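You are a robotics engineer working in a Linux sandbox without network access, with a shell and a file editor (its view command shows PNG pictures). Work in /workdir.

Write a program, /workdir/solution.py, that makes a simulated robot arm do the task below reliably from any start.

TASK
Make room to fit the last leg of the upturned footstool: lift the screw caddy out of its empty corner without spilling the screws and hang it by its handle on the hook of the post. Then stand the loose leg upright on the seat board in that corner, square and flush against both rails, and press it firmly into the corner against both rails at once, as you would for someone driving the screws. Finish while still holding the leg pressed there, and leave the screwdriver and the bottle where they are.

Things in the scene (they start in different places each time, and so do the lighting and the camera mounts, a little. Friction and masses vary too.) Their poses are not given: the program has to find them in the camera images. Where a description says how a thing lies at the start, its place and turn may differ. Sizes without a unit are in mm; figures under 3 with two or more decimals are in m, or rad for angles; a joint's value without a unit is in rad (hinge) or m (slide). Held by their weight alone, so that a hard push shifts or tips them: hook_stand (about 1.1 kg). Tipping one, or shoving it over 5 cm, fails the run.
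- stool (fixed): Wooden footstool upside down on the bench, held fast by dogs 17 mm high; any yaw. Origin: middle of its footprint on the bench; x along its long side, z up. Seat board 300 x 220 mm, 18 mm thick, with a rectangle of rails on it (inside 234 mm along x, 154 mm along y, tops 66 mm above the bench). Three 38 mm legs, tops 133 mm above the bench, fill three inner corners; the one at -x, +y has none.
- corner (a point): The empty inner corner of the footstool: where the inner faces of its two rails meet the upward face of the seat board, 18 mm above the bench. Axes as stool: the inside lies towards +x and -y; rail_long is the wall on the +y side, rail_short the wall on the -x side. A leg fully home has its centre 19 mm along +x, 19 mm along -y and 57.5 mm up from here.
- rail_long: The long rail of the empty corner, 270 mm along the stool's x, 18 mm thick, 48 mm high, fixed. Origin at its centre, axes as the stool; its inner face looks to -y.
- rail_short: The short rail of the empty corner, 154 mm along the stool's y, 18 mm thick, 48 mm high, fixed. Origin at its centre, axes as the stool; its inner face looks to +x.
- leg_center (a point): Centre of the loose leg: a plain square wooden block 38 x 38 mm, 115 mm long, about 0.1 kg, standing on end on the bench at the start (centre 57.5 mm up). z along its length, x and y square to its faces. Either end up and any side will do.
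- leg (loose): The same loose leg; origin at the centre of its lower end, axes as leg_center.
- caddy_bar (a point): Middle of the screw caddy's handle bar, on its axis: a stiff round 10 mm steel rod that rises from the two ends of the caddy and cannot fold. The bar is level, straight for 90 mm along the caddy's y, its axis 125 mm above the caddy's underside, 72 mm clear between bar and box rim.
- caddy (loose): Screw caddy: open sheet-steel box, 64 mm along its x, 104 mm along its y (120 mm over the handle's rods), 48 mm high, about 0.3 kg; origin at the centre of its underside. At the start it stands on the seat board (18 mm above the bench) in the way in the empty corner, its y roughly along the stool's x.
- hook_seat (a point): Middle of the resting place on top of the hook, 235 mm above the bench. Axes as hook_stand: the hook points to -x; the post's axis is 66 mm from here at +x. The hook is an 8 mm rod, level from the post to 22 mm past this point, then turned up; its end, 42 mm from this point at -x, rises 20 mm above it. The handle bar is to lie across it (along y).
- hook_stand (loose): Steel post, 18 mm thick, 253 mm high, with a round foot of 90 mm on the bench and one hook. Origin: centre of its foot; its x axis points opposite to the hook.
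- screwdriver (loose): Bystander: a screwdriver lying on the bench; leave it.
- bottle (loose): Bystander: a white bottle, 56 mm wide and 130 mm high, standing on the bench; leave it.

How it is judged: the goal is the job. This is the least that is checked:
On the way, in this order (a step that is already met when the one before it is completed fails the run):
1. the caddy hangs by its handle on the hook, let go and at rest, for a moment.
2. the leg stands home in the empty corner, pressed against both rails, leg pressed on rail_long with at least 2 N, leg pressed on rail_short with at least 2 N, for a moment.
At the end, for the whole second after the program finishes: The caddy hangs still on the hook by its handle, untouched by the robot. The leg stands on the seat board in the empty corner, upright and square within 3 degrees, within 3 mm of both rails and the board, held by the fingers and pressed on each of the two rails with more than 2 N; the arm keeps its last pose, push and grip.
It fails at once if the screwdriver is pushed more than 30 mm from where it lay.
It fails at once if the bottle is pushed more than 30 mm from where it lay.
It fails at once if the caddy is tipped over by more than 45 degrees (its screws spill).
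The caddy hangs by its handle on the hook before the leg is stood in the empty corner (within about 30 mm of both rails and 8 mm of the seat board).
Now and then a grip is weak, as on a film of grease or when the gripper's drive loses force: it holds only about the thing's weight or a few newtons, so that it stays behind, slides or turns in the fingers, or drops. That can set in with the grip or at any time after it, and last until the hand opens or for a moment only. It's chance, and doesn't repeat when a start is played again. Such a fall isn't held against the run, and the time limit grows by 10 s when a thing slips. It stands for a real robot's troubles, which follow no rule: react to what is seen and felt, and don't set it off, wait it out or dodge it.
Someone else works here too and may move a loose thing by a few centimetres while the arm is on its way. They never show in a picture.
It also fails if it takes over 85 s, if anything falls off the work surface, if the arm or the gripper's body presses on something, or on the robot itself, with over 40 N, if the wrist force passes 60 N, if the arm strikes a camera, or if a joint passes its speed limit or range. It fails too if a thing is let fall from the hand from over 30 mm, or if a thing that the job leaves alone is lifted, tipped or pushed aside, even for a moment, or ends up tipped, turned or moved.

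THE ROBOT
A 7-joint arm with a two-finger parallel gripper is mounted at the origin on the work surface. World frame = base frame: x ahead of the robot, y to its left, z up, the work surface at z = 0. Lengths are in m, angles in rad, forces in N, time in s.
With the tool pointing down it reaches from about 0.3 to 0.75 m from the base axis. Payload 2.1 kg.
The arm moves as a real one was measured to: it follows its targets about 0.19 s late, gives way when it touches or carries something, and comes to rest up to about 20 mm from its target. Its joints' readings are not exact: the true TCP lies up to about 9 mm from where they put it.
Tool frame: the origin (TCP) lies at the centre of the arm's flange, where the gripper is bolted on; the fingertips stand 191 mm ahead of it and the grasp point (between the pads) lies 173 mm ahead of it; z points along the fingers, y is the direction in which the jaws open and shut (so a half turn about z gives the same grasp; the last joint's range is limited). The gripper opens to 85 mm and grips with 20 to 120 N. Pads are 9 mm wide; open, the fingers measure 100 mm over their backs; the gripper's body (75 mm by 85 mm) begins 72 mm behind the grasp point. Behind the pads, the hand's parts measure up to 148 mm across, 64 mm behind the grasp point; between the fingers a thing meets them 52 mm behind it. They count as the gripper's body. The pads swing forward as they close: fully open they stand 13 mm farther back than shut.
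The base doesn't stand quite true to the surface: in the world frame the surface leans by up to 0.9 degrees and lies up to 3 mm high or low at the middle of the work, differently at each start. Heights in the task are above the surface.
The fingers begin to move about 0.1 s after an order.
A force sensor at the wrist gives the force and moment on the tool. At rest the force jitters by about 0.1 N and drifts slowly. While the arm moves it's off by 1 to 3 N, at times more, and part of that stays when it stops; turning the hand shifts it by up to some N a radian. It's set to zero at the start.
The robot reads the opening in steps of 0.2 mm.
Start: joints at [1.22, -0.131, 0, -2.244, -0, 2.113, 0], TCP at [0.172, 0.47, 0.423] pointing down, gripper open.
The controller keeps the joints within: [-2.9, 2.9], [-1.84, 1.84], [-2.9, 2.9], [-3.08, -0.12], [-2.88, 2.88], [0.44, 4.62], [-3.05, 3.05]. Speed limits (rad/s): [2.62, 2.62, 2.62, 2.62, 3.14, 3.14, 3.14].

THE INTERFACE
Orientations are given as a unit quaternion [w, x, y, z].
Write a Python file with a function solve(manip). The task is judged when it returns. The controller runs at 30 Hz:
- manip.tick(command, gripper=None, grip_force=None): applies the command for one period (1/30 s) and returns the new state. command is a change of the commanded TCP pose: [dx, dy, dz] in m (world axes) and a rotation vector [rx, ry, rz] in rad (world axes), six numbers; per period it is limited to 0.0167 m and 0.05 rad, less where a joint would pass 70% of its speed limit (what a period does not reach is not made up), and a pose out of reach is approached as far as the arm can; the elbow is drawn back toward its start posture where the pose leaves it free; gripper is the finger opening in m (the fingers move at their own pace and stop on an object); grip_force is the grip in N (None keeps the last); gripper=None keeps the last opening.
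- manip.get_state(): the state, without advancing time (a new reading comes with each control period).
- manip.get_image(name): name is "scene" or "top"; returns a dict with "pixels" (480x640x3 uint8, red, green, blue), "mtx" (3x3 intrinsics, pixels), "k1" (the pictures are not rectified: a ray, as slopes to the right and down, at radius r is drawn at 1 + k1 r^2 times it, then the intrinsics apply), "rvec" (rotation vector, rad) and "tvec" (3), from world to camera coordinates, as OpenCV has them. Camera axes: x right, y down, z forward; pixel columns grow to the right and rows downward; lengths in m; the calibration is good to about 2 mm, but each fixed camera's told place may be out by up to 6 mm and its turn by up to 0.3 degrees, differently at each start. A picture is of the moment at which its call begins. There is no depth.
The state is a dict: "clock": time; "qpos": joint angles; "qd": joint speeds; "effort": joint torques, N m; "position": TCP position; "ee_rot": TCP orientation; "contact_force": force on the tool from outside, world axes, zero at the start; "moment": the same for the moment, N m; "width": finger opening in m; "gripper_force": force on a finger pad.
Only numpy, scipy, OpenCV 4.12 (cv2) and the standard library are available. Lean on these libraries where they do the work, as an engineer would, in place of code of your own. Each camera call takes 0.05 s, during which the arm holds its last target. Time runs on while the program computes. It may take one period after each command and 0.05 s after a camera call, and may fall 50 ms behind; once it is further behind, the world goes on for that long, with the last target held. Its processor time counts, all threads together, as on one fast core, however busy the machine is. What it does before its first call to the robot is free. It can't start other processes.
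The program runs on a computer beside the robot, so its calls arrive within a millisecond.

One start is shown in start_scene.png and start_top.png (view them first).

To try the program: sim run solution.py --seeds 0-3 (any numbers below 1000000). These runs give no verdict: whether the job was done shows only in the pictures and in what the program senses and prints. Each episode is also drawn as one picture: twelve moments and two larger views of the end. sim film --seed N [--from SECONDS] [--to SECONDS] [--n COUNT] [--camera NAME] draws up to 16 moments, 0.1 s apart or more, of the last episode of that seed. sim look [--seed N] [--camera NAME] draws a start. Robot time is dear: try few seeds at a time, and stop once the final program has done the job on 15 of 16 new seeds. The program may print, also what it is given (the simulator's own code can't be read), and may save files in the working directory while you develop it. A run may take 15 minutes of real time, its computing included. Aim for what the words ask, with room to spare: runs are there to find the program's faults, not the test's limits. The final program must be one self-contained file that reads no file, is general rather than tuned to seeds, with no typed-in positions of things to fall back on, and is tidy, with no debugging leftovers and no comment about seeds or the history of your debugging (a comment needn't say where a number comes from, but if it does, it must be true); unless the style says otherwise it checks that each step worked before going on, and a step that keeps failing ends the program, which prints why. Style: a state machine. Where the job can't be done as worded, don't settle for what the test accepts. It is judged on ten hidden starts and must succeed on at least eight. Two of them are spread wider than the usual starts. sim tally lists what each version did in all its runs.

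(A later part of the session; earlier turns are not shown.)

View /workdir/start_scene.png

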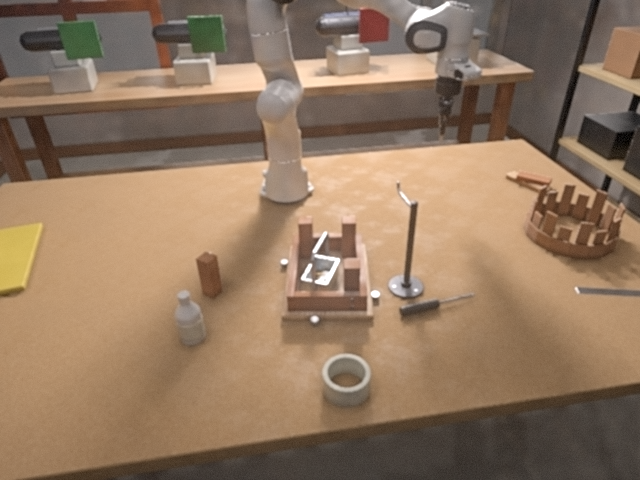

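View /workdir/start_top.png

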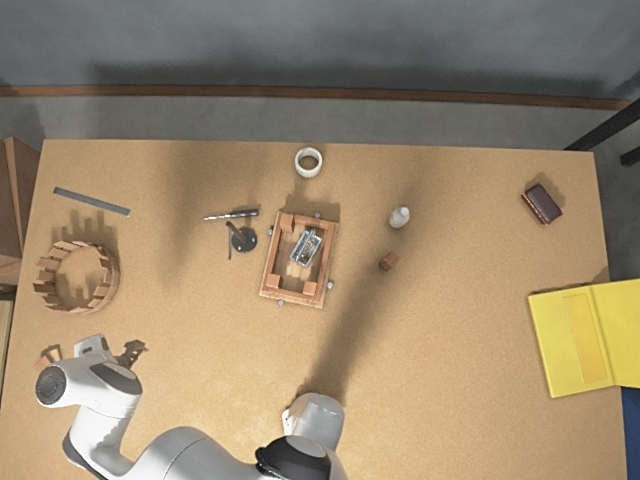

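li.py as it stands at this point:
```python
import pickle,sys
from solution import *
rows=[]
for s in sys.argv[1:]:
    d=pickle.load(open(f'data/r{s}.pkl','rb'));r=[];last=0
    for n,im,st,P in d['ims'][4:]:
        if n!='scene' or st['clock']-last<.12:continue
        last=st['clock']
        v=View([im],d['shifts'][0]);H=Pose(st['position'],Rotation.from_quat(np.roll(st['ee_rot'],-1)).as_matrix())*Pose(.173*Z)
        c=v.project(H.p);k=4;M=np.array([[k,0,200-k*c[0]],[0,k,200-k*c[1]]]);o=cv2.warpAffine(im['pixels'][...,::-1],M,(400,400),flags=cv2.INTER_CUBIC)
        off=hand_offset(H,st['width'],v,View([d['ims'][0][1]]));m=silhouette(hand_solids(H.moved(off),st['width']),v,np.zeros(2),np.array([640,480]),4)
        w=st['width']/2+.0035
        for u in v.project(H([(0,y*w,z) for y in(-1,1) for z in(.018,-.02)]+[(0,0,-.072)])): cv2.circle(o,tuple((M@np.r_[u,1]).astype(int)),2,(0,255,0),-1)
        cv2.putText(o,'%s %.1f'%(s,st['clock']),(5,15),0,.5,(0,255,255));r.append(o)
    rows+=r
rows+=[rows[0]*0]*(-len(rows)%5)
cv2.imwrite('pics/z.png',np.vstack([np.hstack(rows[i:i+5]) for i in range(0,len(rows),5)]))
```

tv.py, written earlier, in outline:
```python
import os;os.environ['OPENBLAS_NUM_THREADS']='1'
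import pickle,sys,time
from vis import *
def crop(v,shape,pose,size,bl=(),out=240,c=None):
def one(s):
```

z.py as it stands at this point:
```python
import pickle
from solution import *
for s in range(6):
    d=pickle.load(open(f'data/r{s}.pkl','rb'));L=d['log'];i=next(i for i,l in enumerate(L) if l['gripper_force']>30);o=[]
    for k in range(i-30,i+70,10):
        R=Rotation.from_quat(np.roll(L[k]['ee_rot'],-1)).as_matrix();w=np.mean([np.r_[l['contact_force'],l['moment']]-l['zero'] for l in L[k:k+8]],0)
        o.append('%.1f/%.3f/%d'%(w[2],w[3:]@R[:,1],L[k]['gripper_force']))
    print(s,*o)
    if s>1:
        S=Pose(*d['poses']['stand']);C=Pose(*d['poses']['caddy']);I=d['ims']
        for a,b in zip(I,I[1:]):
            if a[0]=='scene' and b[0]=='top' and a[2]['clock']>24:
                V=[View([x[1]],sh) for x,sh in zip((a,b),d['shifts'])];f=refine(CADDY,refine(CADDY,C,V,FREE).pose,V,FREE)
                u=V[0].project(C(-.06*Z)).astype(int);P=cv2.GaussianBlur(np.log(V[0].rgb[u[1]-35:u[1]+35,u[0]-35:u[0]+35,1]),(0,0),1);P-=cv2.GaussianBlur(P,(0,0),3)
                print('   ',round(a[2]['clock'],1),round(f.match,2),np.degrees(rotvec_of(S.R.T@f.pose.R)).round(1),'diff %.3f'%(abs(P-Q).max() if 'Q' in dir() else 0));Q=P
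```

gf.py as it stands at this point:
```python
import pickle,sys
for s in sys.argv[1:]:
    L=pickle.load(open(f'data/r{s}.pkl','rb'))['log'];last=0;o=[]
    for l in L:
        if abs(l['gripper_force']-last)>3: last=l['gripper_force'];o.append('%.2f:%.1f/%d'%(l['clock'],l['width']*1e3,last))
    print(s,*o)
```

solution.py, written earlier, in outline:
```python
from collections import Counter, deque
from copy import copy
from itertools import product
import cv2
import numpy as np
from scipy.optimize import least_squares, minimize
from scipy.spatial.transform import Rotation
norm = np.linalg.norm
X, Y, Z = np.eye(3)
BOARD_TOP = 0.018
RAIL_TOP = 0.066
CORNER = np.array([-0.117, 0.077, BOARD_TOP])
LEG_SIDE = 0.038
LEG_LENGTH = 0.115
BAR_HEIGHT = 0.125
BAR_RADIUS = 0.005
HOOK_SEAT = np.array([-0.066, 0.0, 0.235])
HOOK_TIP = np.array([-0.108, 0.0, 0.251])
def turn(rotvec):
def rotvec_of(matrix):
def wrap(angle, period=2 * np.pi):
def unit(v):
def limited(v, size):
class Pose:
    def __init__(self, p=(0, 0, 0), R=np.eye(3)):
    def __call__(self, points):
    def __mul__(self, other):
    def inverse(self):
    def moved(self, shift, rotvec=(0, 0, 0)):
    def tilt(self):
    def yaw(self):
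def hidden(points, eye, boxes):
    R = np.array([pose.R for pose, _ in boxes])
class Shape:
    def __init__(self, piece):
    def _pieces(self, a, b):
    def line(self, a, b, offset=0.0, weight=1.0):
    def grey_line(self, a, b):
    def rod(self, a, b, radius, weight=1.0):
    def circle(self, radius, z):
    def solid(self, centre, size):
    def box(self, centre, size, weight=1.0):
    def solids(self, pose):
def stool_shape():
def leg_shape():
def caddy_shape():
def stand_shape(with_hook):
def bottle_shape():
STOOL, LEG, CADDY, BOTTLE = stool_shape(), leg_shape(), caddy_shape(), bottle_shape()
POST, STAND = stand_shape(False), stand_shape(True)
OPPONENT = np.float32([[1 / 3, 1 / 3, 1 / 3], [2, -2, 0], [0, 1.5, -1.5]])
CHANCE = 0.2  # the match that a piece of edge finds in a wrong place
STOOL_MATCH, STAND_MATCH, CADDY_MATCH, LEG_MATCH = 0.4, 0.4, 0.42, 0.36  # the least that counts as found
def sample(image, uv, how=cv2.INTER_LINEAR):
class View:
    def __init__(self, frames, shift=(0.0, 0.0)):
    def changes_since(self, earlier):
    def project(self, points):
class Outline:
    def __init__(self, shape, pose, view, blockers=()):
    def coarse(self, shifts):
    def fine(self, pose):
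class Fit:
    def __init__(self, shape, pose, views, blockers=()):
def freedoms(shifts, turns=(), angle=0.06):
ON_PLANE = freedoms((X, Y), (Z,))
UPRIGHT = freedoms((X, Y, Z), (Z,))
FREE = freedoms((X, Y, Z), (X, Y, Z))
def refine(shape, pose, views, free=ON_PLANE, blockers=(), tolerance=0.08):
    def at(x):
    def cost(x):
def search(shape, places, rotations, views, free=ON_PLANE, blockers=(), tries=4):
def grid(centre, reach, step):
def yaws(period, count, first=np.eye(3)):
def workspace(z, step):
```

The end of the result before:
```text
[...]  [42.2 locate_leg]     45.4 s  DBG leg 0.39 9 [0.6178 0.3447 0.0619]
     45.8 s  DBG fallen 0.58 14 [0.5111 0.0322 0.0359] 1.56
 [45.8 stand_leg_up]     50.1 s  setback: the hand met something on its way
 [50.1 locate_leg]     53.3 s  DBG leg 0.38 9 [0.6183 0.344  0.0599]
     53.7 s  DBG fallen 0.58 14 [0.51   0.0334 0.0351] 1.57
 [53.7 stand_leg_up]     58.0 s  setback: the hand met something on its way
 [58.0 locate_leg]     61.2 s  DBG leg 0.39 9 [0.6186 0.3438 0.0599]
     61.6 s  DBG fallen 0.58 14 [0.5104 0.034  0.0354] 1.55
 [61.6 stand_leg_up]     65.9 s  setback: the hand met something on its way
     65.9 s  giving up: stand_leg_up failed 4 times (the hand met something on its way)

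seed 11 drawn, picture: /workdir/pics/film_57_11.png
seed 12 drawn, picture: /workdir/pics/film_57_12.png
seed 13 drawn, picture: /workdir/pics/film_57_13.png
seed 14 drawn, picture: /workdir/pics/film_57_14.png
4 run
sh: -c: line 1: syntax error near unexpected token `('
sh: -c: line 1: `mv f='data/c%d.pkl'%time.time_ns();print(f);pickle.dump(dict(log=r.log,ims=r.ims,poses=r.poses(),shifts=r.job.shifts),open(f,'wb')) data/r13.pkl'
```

```bash
cd /workdir; python3 li.py 12; sim film --seed 13 --from 39 --to 50 --n 9; sim film --seed 14 --from 38 --to 42.3 --n 4; wc -l solution.py
```

View /workdir/pics/z.png

View /workdir/pics/film_57_12.png

View /workdir/pics/film_57_13.png

View /workdir/pics/film_57_14.png

```text
picture: /workdir/pics/part_1_13.png
picture: /workdir/pics/part_2_14.png
1405 solution.py
```

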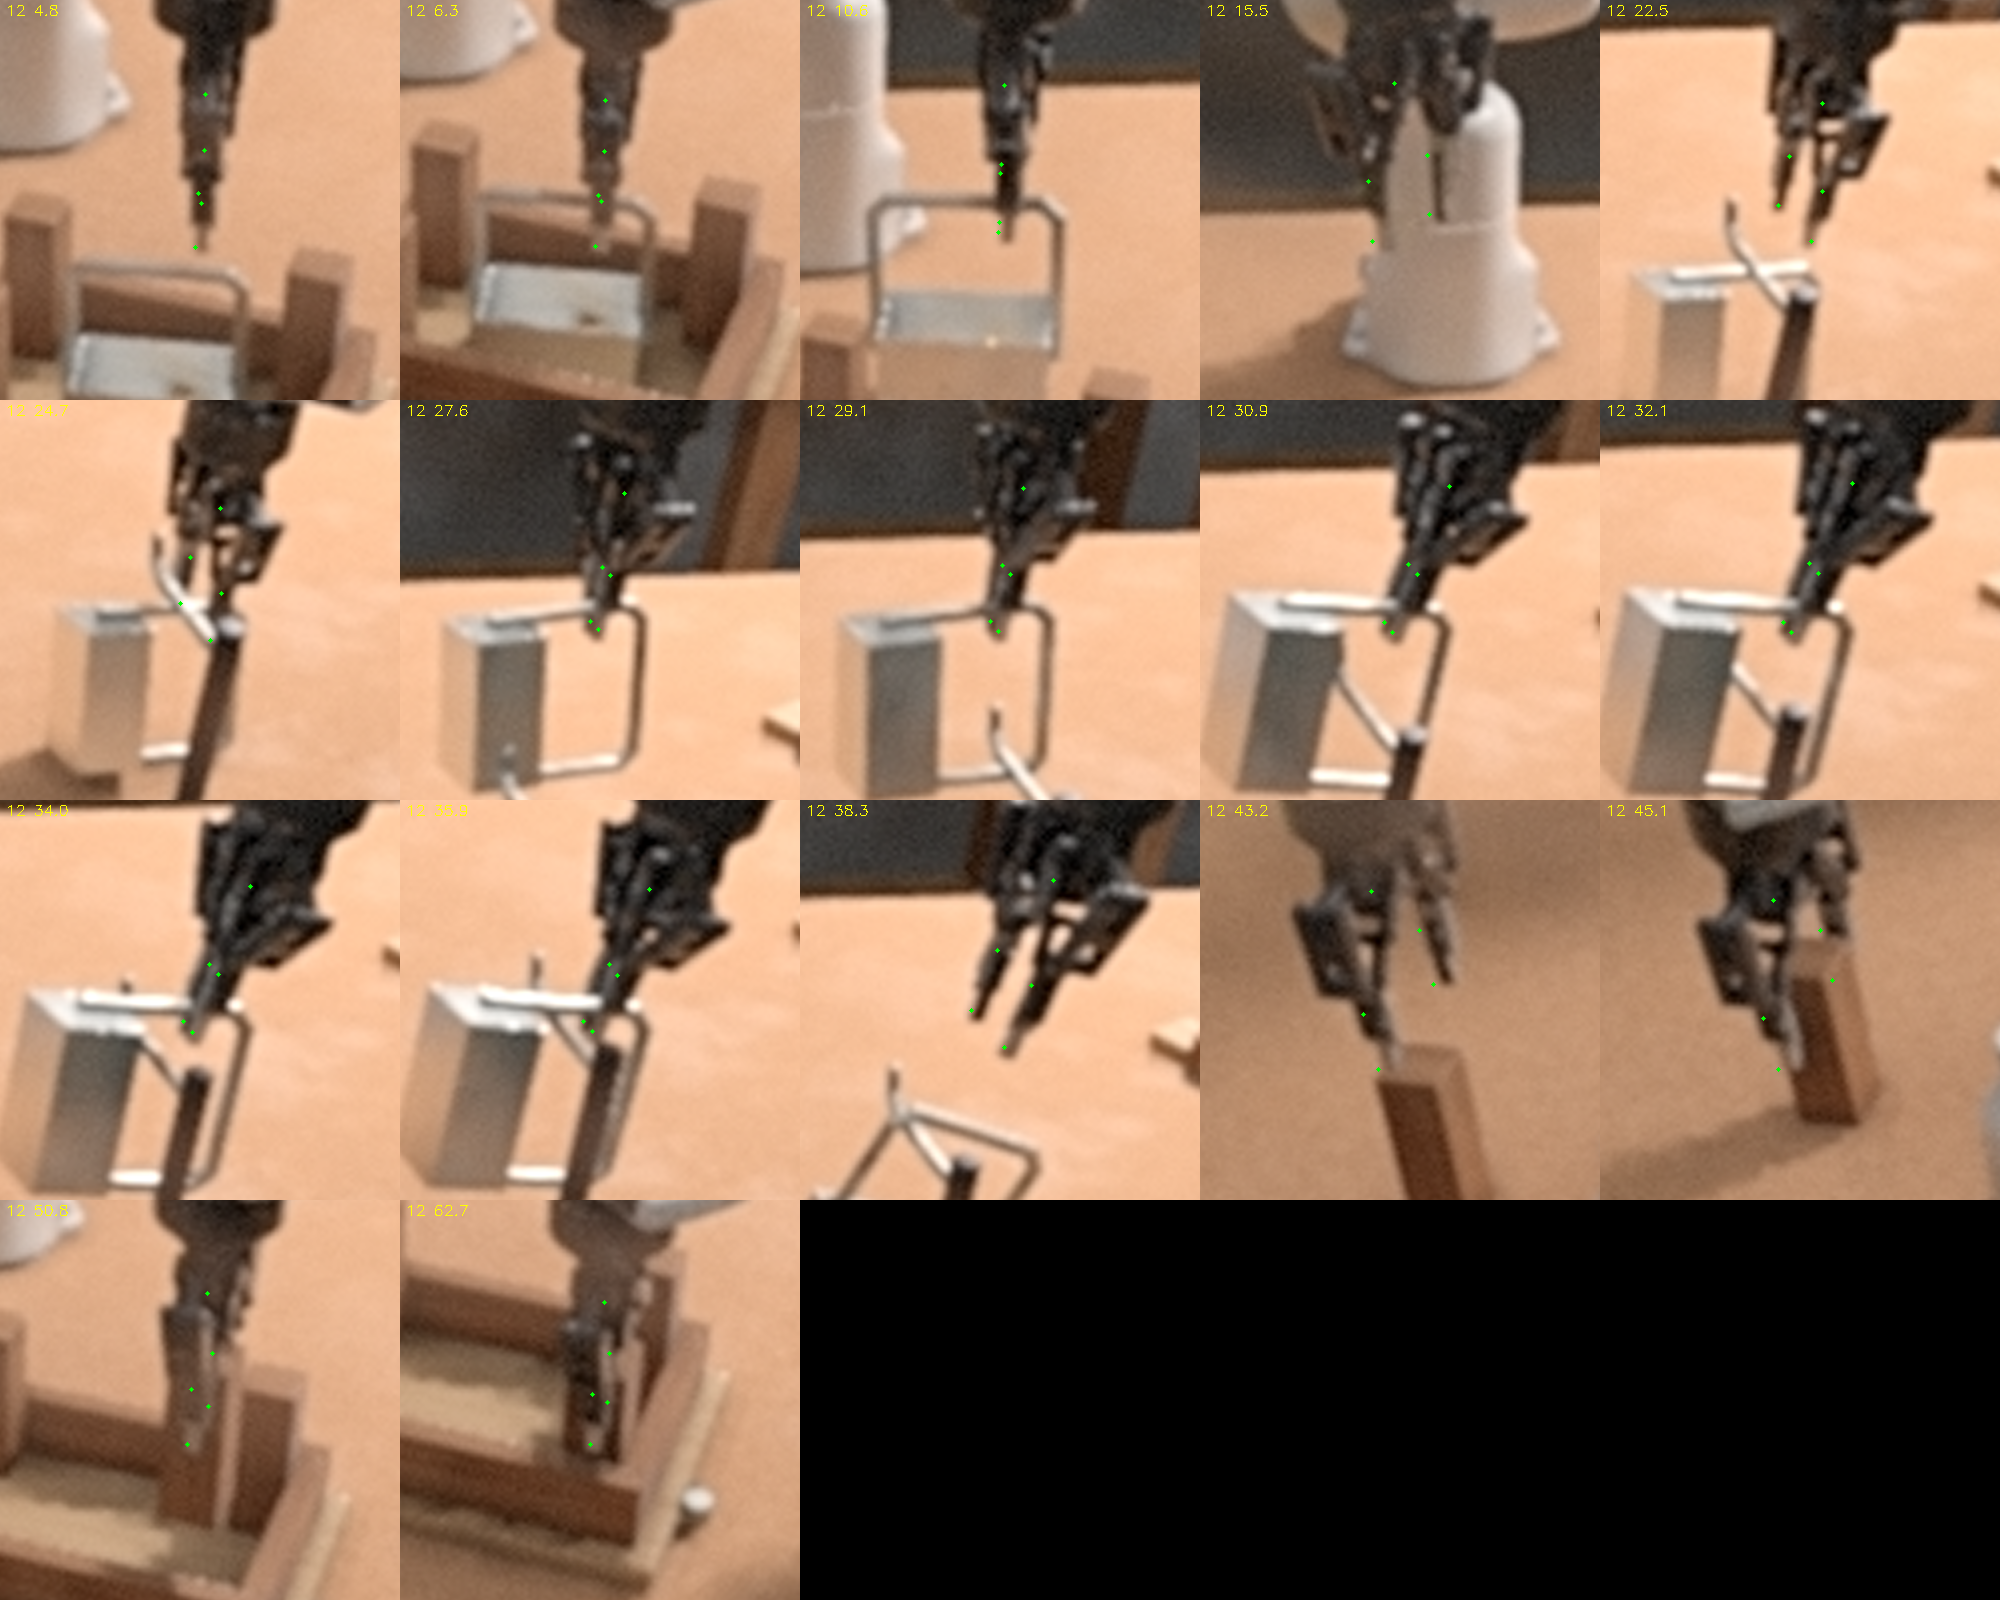

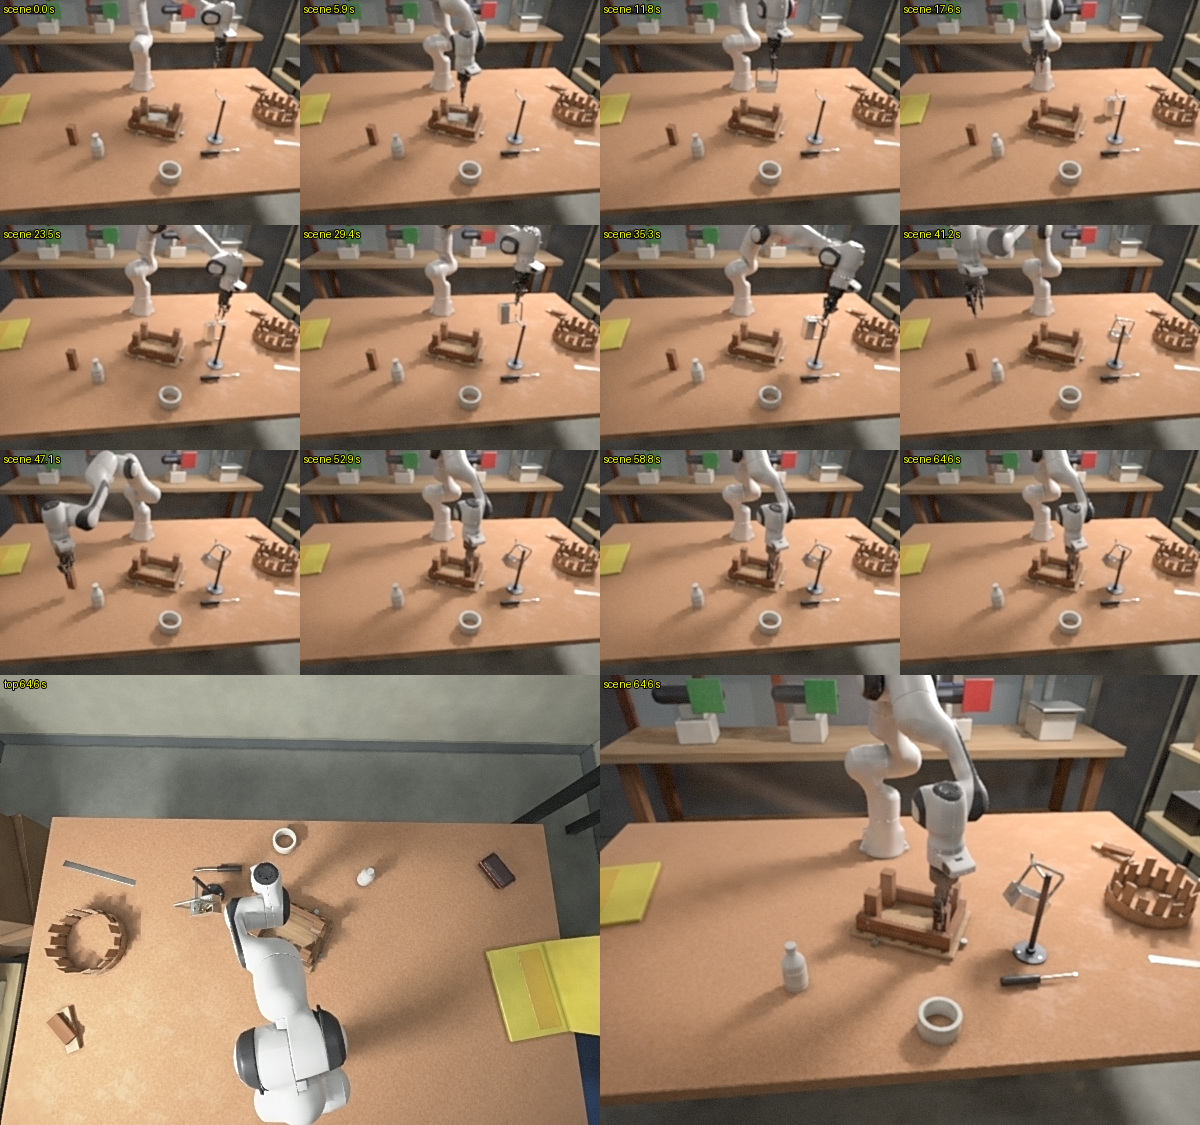

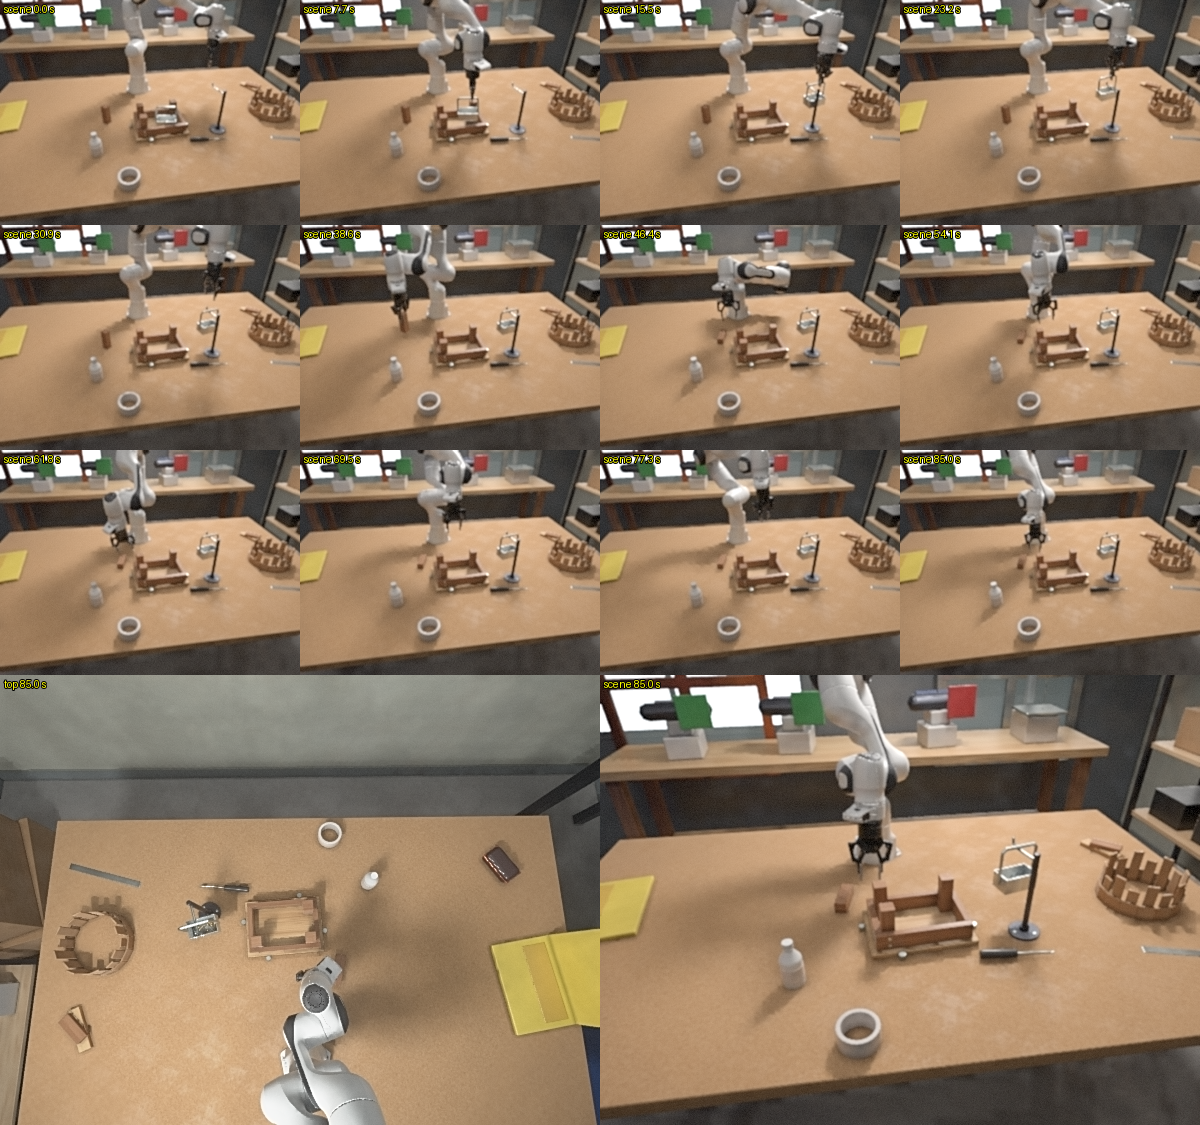

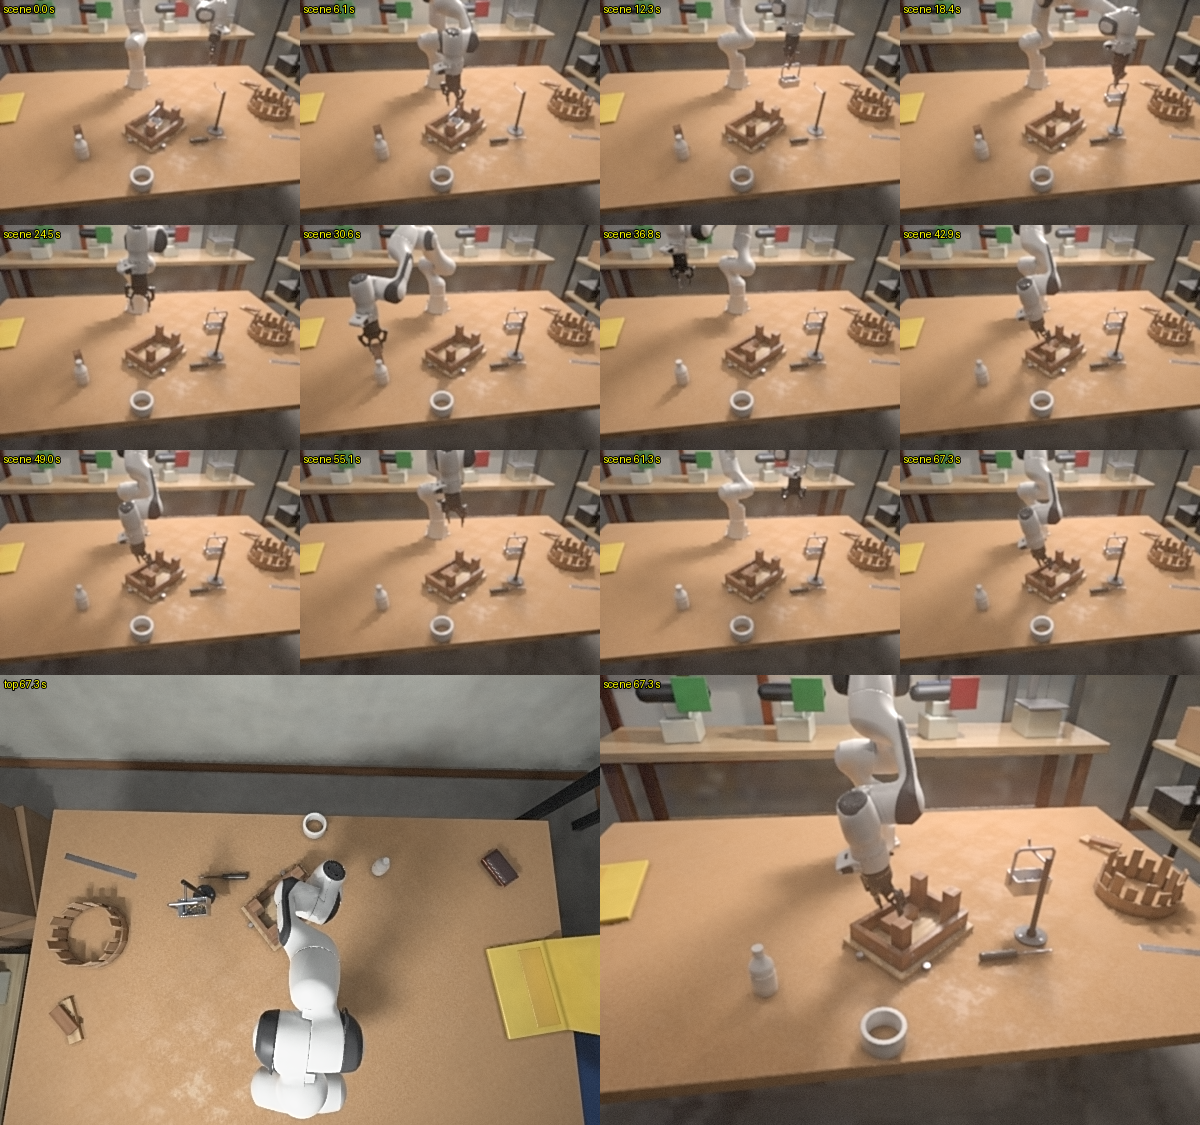

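```bash
cd /workdir; cat > z.py <<'E'
import pickle
from solution import *
from tv import crop
d=pickle.load(open('data/r14.pkl','rb'));P={k:Pose(*v) for k,v in d['poses'].items()};S=P['stool']
L=S.inverse()*P['leg'];G=S.inverse()*P['grasp'];np.set_printoptions(precision=3,suppress=True)
print(L.p,L.R,G.p,G.R,sep='\n');print(clearance(P['grasp'](hand_points(.072)),STOOL.solids(S)).reshape(-1,4).min(1))
l=d['log'][-1];H=Pose(l['position'],Rotation.from_quat(np.roll(l['ee_rot'],-1)).as_matrix())*Pose(.173*Z);print(P['grasp'].inverse()(H.p),l['contact_force']-l['zero'][:3],(l['moment']-l['zero'][3:])@H.R)
o=[]
for t in(37,40.5):
  for k,n in enumerate(('scene','top')):
    im=next(i for i in d['ims'] if i[0]==n and i[2]['clock']>t);o.append(crop(View([im[1]],d['shifts'][k]),LEG,P['leg'],110,STOOL.solids(S),450))
cv2.imwrite('pics/z.png',np.hstack(o))
E
python3 z.py; python3 gf.py 7 8 9 10 11 12 14 | cut -c1-600
```

View /workdir/pics/z.png

```text
[0.006 0.044 0.036]
[[-0.023  0.015 -1.   ]
 [ 0.025  1.     0.015]
 [ 0.999 -0.024 -0.024]]
[-0.023  0.044  0.041]
[[-0.959  0.015  0.281]
 [ 0.008  1.    -0.028]
 [-0.282 -0.024 -0.959]]
[0.    0.    0.    0.018 0.022 0.015 0.033 0.052 0.068 0.09  0.132 0.19 ]
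[ 0.004  0.002 -0.042] [-1.356 -4.024 33.091] [-2.046 -1.94   0.242]
7 8.78:9.4/6 8.82:7.9/31 8.85:5.6/78 21.50:6.5/55 21.53:6.9/46 21.57:7.4/38 21.60:7.9/29 21.63:8.3/22 21.67:8.6/14 21.70:9.1/8 21.73:9.5/3 21.77:10.0/0 30.21:37.6/23 30.24:36.5/72 30.27:35.6/119
8 8.72:9.4/6 8.75:7.9/31 8.78:5.7/78 20.62:6.6/54 20.66:7.1/45 20.69:7.6/36 20.73:8.0/27 20.76:8.5/19 20.79:8.8/12 20.82:9.2/6 20.86:9.7/2 29.35:37.6/24 29.38:36.5/73 29.42:35.8/119
9 8.47:9.4/6 8.50:7.9/31 8.53:5.6/78 19.98:7.6/29 20.01:8.8/12 20.04:8.3/20 20.24:8.8/14 20.27:9.1/8 20.31:9.5/3 20.34:10.0/0 30.37:37.4/23 30.40:36.5/71 30.43:35.6/119
10 9.15:9.4/7 9.18:7.9/34 9.22:6.2/78 22.12:7.1/51 22.15:7.6/41 22.18:8.0/31 22.22:8.5/22 22.25:8.8/13 22.28:9.2/7 22.32:9.7/2 31.52:37.6/22 31.56:36.5/71 31.59:35.6/119
11 9.07:9.4/6 9.11:7.9/31 9.14:5.7/78 11.50:9.1/0 20.24:9.4/7 20.27:7.9/33 20.31:6.0/78 33.87:6.9/52 33.90:7.4/42 33.93:7.9/33 33.97:8.3/24 34.00:8.6/15 34.03:9.1/9 34.07:9.5/3 34.10:10.0/0 43.23:37.6/22 43.27:36.5/72 43.30:35.6/119
12 7.19:9.4/6 7.22:7.9/33 7.26:6.0/78 7.42:6.3/65 7.46:8.5/18 7.49:9.2/7 7.56:8.5/20 7.86:8.9/11 7.89:9.4/5 7.92:9.8/1 8.72:9.2/7 8.76:7.9/32 8.79:5.7/78 12.84:9.2/0 25.54:9.4/6 25.57:7.9/30 25.61:5.6/79 36.40:6.3/56 36.43:6.8/48 36.47:7.2/39 36.50:7.7/31 36.53:8.2/24 36.57:8.6/16 36.60:8.9/10 36.63:9.4/5 36.67:9.8/0 45.86:37.6/22 45.89:36.5/72 45.92:35.6/119
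14 8.28:9.4/6 8.31:7.9/33 8.34:5.9/78 20.76:6.8/53 20.79:7.2/44 20.82:7.7/35 20.86:8.2/26 20.89:8.6/18 20.93:8.9/10 20.96:9.4/5 20.99:9.8/0 29.43:37.6/22 29.46:36.5/72 29.49:35.6/119 34.09:39.3/0 42.23:72.0/20 42.26:72.0/6 42.52:72.0/2 50.13:72.0/9 50.27:72.0/4 50.47:72.0/0 58.03:72.0/11 58.07:72.0/6 58.33:72.0/2 65.90:72.0/20
```

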